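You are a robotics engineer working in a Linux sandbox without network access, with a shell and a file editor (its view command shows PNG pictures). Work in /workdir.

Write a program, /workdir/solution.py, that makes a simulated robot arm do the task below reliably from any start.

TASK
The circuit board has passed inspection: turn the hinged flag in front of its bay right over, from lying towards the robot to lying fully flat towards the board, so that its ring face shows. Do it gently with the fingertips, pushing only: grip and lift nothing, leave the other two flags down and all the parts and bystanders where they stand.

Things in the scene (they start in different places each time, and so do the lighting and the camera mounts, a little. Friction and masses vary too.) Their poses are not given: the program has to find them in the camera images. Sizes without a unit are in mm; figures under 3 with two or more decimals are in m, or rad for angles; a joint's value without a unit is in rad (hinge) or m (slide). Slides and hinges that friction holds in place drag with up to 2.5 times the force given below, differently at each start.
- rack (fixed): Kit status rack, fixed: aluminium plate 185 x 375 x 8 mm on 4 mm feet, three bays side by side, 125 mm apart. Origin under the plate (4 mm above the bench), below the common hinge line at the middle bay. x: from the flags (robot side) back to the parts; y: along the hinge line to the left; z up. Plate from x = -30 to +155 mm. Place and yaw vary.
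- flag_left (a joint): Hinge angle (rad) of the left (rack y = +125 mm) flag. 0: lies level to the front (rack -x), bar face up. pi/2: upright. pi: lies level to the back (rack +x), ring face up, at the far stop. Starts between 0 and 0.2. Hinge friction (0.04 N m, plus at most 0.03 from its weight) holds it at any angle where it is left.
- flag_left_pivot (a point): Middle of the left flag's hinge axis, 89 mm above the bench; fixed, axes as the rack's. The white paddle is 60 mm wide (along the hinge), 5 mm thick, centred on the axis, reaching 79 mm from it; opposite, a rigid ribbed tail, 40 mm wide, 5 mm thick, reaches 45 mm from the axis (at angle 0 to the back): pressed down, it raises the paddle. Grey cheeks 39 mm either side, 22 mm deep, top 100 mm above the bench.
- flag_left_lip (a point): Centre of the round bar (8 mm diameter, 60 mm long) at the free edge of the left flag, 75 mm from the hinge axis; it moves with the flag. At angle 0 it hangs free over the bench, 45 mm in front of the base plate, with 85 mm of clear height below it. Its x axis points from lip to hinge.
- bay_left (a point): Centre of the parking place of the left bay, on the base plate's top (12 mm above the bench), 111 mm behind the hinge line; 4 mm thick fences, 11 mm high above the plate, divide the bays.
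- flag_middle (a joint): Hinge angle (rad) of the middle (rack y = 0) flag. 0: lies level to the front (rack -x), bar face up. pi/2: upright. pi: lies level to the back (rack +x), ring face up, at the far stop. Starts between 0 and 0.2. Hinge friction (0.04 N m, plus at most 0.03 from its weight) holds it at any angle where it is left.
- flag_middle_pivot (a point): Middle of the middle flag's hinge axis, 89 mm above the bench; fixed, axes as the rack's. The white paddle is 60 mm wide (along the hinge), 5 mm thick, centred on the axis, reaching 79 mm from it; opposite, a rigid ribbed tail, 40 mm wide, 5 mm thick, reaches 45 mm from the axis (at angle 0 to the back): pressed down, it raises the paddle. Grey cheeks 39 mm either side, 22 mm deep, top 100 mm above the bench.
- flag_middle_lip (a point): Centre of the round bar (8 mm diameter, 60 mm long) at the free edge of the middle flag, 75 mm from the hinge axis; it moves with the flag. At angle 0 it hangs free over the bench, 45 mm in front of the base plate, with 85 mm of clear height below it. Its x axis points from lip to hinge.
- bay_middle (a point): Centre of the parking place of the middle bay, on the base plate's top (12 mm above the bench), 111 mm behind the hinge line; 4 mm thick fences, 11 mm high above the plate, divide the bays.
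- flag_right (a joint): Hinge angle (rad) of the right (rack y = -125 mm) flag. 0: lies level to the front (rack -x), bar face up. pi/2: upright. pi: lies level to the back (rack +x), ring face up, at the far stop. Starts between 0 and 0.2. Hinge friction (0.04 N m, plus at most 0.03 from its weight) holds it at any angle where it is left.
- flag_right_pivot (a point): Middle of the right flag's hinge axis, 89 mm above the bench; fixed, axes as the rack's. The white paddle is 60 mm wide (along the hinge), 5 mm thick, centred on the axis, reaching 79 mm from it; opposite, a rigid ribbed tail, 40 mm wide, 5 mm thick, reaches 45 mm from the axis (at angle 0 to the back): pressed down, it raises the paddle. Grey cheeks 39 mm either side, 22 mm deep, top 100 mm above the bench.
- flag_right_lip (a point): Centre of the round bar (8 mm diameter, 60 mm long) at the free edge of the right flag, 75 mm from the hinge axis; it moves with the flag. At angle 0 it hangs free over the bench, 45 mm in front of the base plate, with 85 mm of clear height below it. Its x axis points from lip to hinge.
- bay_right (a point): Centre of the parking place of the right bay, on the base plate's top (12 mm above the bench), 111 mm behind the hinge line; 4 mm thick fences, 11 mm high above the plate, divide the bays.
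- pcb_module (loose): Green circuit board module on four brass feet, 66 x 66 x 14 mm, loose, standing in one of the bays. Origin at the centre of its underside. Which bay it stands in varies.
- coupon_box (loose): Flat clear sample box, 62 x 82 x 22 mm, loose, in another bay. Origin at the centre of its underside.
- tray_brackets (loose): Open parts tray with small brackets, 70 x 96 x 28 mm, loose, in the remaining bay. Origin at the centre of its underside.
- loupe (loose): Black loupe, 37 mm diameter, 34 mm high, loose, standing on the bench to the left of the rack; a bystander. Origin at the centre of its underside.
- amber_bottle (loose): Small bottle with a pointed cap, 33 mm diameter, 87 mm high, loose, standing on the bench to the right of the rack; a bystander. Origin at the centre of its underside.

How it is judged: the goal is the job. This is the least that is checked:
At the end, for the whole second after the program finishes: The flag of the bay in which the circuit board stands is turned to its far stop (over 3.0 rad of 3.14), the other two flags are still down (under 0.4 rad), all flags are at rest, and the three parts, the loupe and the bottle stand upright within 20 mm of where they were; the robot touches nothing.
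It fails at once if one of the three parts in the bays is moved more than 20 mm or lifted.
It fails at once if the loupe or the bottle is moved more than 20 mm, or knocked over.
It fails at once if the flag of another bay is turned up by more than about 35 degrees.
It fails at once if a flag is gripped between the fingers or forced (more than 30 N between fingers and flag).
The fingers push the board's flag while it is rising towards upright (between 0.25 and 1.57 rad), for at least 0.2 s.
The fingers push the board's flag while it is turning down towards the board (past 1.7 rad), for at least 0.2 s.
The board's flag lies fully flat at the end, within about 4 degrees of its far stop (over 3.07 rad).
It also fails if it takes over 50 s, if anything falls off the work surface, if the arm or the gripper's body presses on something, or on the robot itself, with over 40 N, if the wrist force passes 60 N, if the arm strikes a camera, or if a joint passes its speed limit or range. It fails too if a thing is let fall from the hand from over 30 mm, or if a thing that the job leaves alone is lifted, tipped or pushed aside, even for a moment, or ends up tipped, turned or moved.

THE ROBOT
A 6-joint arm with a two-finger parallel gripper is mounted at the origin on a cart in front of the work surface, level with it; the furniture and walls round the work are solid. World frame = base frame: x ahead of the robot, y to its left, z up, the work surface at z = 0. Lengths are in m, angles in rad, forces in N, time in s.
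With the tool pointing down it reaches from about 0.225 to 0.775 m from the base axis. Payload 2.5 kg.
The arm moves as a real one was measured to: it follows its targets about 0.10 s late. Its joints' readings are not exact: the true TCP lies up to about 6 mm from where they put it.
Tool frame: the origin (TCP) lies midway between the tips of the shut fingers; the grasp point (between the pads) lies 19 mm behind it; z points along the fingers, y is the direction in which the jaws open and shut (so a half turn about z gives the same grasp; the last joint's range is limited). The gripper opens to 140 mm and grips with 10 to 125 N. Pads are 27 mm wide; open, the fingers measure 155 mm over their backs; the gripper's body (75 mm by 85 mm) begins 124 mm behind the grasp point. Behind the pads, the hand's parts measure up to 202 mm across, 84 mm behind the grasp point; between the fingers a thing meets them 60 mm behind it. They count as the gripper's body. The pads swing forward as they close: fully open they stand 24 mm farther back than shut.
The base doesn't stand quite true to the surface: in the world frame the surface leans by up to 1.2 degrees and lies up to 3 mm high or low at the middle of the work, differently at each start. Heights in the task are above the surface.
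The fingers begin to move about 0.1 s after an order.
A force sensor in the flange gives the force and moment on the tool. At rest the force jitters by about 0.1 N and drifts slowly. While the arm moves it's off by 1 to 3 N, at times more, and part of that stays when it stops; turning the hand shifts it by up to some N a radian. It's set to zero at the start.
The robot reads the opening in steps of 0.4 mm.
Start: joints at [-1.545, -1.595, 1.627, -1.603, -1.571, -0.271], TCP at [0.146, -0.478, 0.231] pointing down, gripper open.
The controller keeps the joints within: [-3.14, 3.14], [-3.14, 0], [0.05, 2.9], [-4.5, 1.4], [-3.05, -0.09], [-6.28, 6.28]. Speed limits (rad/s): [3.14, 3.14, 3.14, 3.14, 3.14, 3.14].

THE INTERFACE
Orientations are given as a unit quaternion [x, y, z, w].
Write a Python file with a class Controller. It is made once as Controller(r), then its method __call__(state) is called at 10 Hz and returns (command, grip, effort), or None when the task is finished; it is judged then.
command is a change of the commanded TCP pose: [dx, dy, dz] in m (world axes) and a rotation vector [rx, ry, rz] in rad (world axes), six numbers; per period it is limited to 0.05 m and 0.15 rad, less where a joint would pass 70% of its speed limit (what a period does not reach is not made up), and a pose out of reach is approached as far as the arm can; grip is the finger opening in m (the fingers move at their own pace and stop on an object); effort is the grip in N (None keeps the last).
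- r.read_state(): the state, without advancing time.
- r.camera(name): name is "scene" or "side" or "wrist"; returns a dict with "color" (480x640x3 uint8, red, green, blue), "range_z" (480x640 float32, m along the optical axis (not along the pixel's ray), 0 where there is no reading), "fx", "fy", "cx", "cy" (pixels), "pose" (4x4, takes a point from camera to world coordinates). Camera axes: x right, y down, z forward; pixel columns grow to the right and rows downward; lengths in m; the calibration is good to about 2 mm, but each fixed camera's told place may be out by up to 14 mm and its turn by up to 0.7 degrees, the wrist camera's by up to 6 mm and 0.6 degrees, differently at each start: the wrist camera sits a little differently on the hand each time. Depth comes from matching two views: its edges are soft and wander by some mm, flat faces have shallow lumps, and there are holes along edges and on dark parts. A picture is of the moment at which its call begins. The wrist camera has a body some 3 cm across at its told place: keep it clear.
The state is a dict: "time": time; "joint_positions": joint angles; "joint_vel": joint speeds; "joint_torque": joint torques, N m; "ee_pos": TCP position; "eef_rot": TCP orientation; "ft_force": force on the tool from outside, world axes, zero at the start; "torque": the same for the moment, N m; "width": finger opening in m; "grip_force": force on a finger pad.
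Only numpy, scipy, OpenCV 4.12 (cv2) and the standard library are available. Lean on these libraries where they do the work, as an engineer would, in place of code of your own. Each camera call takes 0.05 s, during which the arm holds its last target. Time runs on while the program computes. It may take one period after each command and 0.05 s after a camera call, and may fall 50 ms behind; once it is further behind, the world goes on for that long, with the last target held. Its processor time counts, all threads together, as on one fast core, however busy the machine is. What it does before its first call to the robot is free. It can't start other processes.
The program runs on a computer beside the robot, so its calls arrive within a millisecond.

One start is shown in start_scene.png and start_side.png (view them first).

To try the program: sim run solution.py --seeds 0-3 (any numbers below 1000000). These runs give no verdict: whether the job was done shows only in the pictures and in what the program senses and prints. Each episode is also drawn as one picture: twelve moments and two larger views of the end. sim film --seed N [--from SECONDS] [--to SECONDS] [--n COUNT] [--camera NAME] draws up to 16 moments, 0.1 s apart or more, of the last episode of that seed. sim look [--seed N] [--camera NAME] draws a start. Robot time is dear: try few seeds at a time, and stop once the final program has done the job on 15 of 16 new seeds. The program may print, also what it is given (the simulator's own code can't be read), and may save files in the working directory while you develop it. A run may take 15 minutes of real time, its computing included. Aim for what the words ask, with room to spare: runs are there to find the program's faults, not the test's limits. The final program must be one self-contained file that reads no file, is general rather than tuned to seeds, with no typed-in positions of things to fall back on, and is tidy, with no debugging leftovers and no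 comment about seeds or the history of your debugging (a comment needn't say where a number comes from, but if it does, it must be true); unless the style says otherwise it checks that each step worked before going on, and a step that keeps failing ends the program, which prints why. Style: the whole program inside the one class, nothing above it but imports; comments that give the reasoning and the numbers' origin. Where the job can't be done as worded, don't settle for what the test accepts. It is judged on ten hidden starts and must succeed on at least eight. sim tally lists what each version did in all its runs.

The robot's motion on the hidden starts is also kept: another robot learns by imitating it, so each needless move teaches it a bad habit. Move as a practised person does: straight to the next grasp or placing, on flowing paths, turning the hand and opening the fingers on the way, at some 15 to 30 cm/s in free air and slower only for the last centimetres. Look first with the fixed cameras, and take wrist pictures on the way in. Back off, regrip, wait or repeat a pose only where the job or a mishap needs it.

View /workdir/start_scene.png

View /workdir/start_side.png

```bash
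cd /workdir; ls -la; sim --help; sim run --help; sim look --help; python3 -c "import sys,scipy,numpy;print(sys.version,scipy.__version__,numpy.__version__)"; nproc; pip list 2>/dev/null
```

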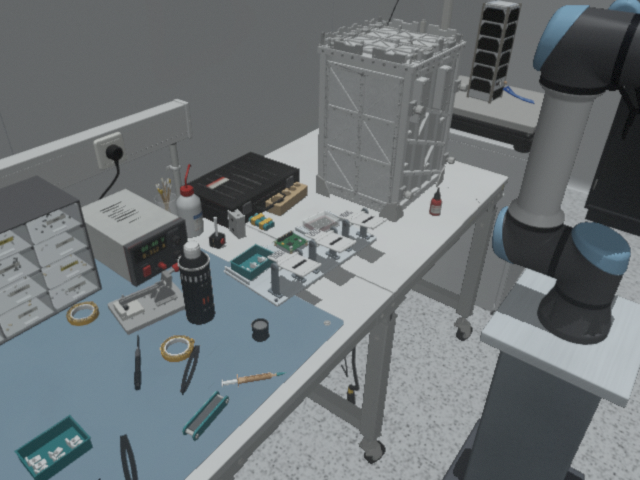

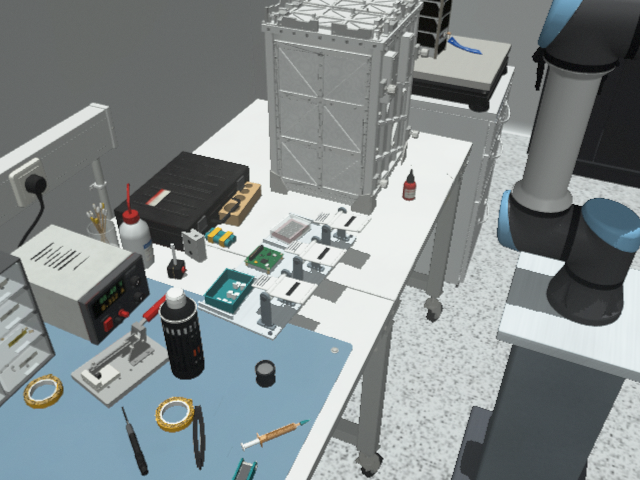

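```text
total 880
drwxr-xr-x  3 agent agent   4096 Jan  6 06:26 .
drwxr-xr-x 23 root  root    4096 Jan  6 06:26 ..
drwxr-xr-x  2 agent agent   4096 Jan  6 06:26 pics
-rw-r--r--  1 agent agent 425134 Jan  1  1970 start_scene.png
-rw-r--r--  1 agent agent 461203 Jan  1  1970 start_side.png
usage: sim [-h] {run,look,film,tally} ...

positional arguments:
  {run,look,film,tally}

options:
  -h, --help            show this help message and exit
usage: sim run [-h] [--seeds SEEDS] [--film] program

positional arguments:
  program

options:
  -h, --help     show this help message and exit
  --seeds SEEDS
  --film
usage: sim look [-h] [--seed SEED] [--camera CAMERA]

options:
  -h, --help       show this help message and exit
  --seed SEED
  --camera CAMERA
3.13.15 (main, Aug  5 2026, 12:25:43) [GCC 15.3.0] 1.16.1 2.3.5
4
```

```bash
cd /workdir; mkdir -p data; cat > grab.py <<'E'
import numpy as np, pickle, time, os
class Controller:
    def __init__(s,r):
        s.r=r
    def __call__(s,st):
        d={n:s.r.camera(n) for n in ('scene','side','wrist')}
        d['st']=st
        k=len(os.listdir('data'))
        pickle.dump(d,open(f'data/s{k}.pkl','wb'))
        if k==0:
            print(st)
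            for n in ('scene','side','wrist'): print(n,{a:b for a,b in d[n].items() if a not in('color','range_z')})
        return None
E
sim run grab.py --seeds 0-7; ls data pics
```

```text
seed 0: ran (1.45 s)
  peaks (forces smoothed over 0.04 s; joint_speed as a share of its limit): {'wrist_N': 0.02, 'joint_speed': 0.0}
seed 1: ran (1.45 s)
  peaks (forces smoothed over 0.04 s; joint_speed as a share of its limit): {'wrist_N': 0.03, 'joint_speed': 0.0}
seed 2: ran (1.45 s)
  peaks (forces smoothed over 0.04 s; joint_speed as a share of its limit): {'wrist_N': 0.02, 'joint_speed': 0.0}
  printed:
    {'time': 0.0, 'joint_positions': array([-1.545288, -1.5945  ,  1.627212, -1.6035  , -1.570812, -0.271284]), 'joint_vel': array([-0.00090677, -0.00106328,  0.001622  ,  0.00104721,  0.00112161,
           -0.00233471]), 'joint_torque': array([-2.77188488e-01, -2.19201661e+01, -2.37573043e+01, -2.71551086e+00,
           -1.73415962e-02, -2.32379349e-02]), 'ee_pos': array([ 0.14623741, -0.47813998,  0.23119296]), 'eef_rot': array([ 8.03882543e-01, -5.94788078e-01, -8.73967182e-06,  1.53764570e-06]), 'ft_force': array([0., 0., 0.]), 'torque': array([-0.00016457,  0.00155744,  0.00117446]), 'grip_force': 0.0, 'width': 0.13986}
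    scene {'fx': 539.2978869845189, 'fy': 539.2978869845189, 'cx': 323.2880309450599, 'cy': 231.78970748238268, 'pose': array([[-0.81316967, -0.31941899,  0.48654558, -0.08193407],
           [-0.58189377,  0.46403567, -0.66788513,  1.03178555],
           [-0.01243932, -0.82622177, -0.56320765,  0.80797801],
           [ 0.        ,  0.        ,  0.        ,  1.        ]])}
    side {'fx': 617.4217792143921, 'fy': 617.4217792143921, 'cx': 315.15298912755765, 'cy': 234.25800425931746, 'pose': array([[-0.91272998, -0.22863536,  0.33859985,  0.15404416],
           [-0.40704572,  0.58023945, -0.70543317,  1.09959348],
           [-0.03518202, -0.78169562, -0.62266699,  0.9058029 ],
           [ 0.        ,  0.        ,  0.        ,  1.        ]])}
    wrist {'fx': 413.3974144057135, 'fy': 413.3974144057135, 'cx': 321.3769456120693, 'cy': 238.0349766561838, 'pose': array([[-0.95633158, -0.28418994, -0.06830799,  0.1817226 ],
           [-0.29228185,  0.9307264 ,  0.21981739, -0.54843367],
           [ 0.00110616,  0.2301835 , -0.97314661,  0.45396685],
           [ 0.        ,  0.        ,  0.        ,  1.        ]])}
seed 3: ran (1.45 s)
  peaks (forces smoothed over 0.04 s; joint_speed as a share of its limit): {'wrist_N': 0.02, 'joint_speed': 0.0}
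seed 4: ran (1.45 s)
  peaks (forces smoothed over 0.04 s; joint_speed as a share of its limit): {'wrist_N': 0.02, 'joint_speed': 0.0}
seed 5: ran (1.45 s)
  peaks (forces smoothed over 0.04 s; joint_speed as a share of its limit): {'wrist_N': 0.03, 'joint_speed': 0.0}
seed 6: ran (1.45 s)
  peaks (forces smoothed over 0.04 s; joint_speed as a share of its limit): {'wrist_N': 0.02, 'joint_speed': 0.0}
seed 7: ran (1.45 s)
  peaks (forces smoothed over 0.04 s; joint_speed as a share of its limit): {'wrist_N': 0.03, 'joint_speed': 0.0}
8 run
data:
s0.pkl
s1.pkl
s2.pkl
s3.pkl
s4.pkl
s5.pkl
s6.pkl
s7.pkl

pics:
```

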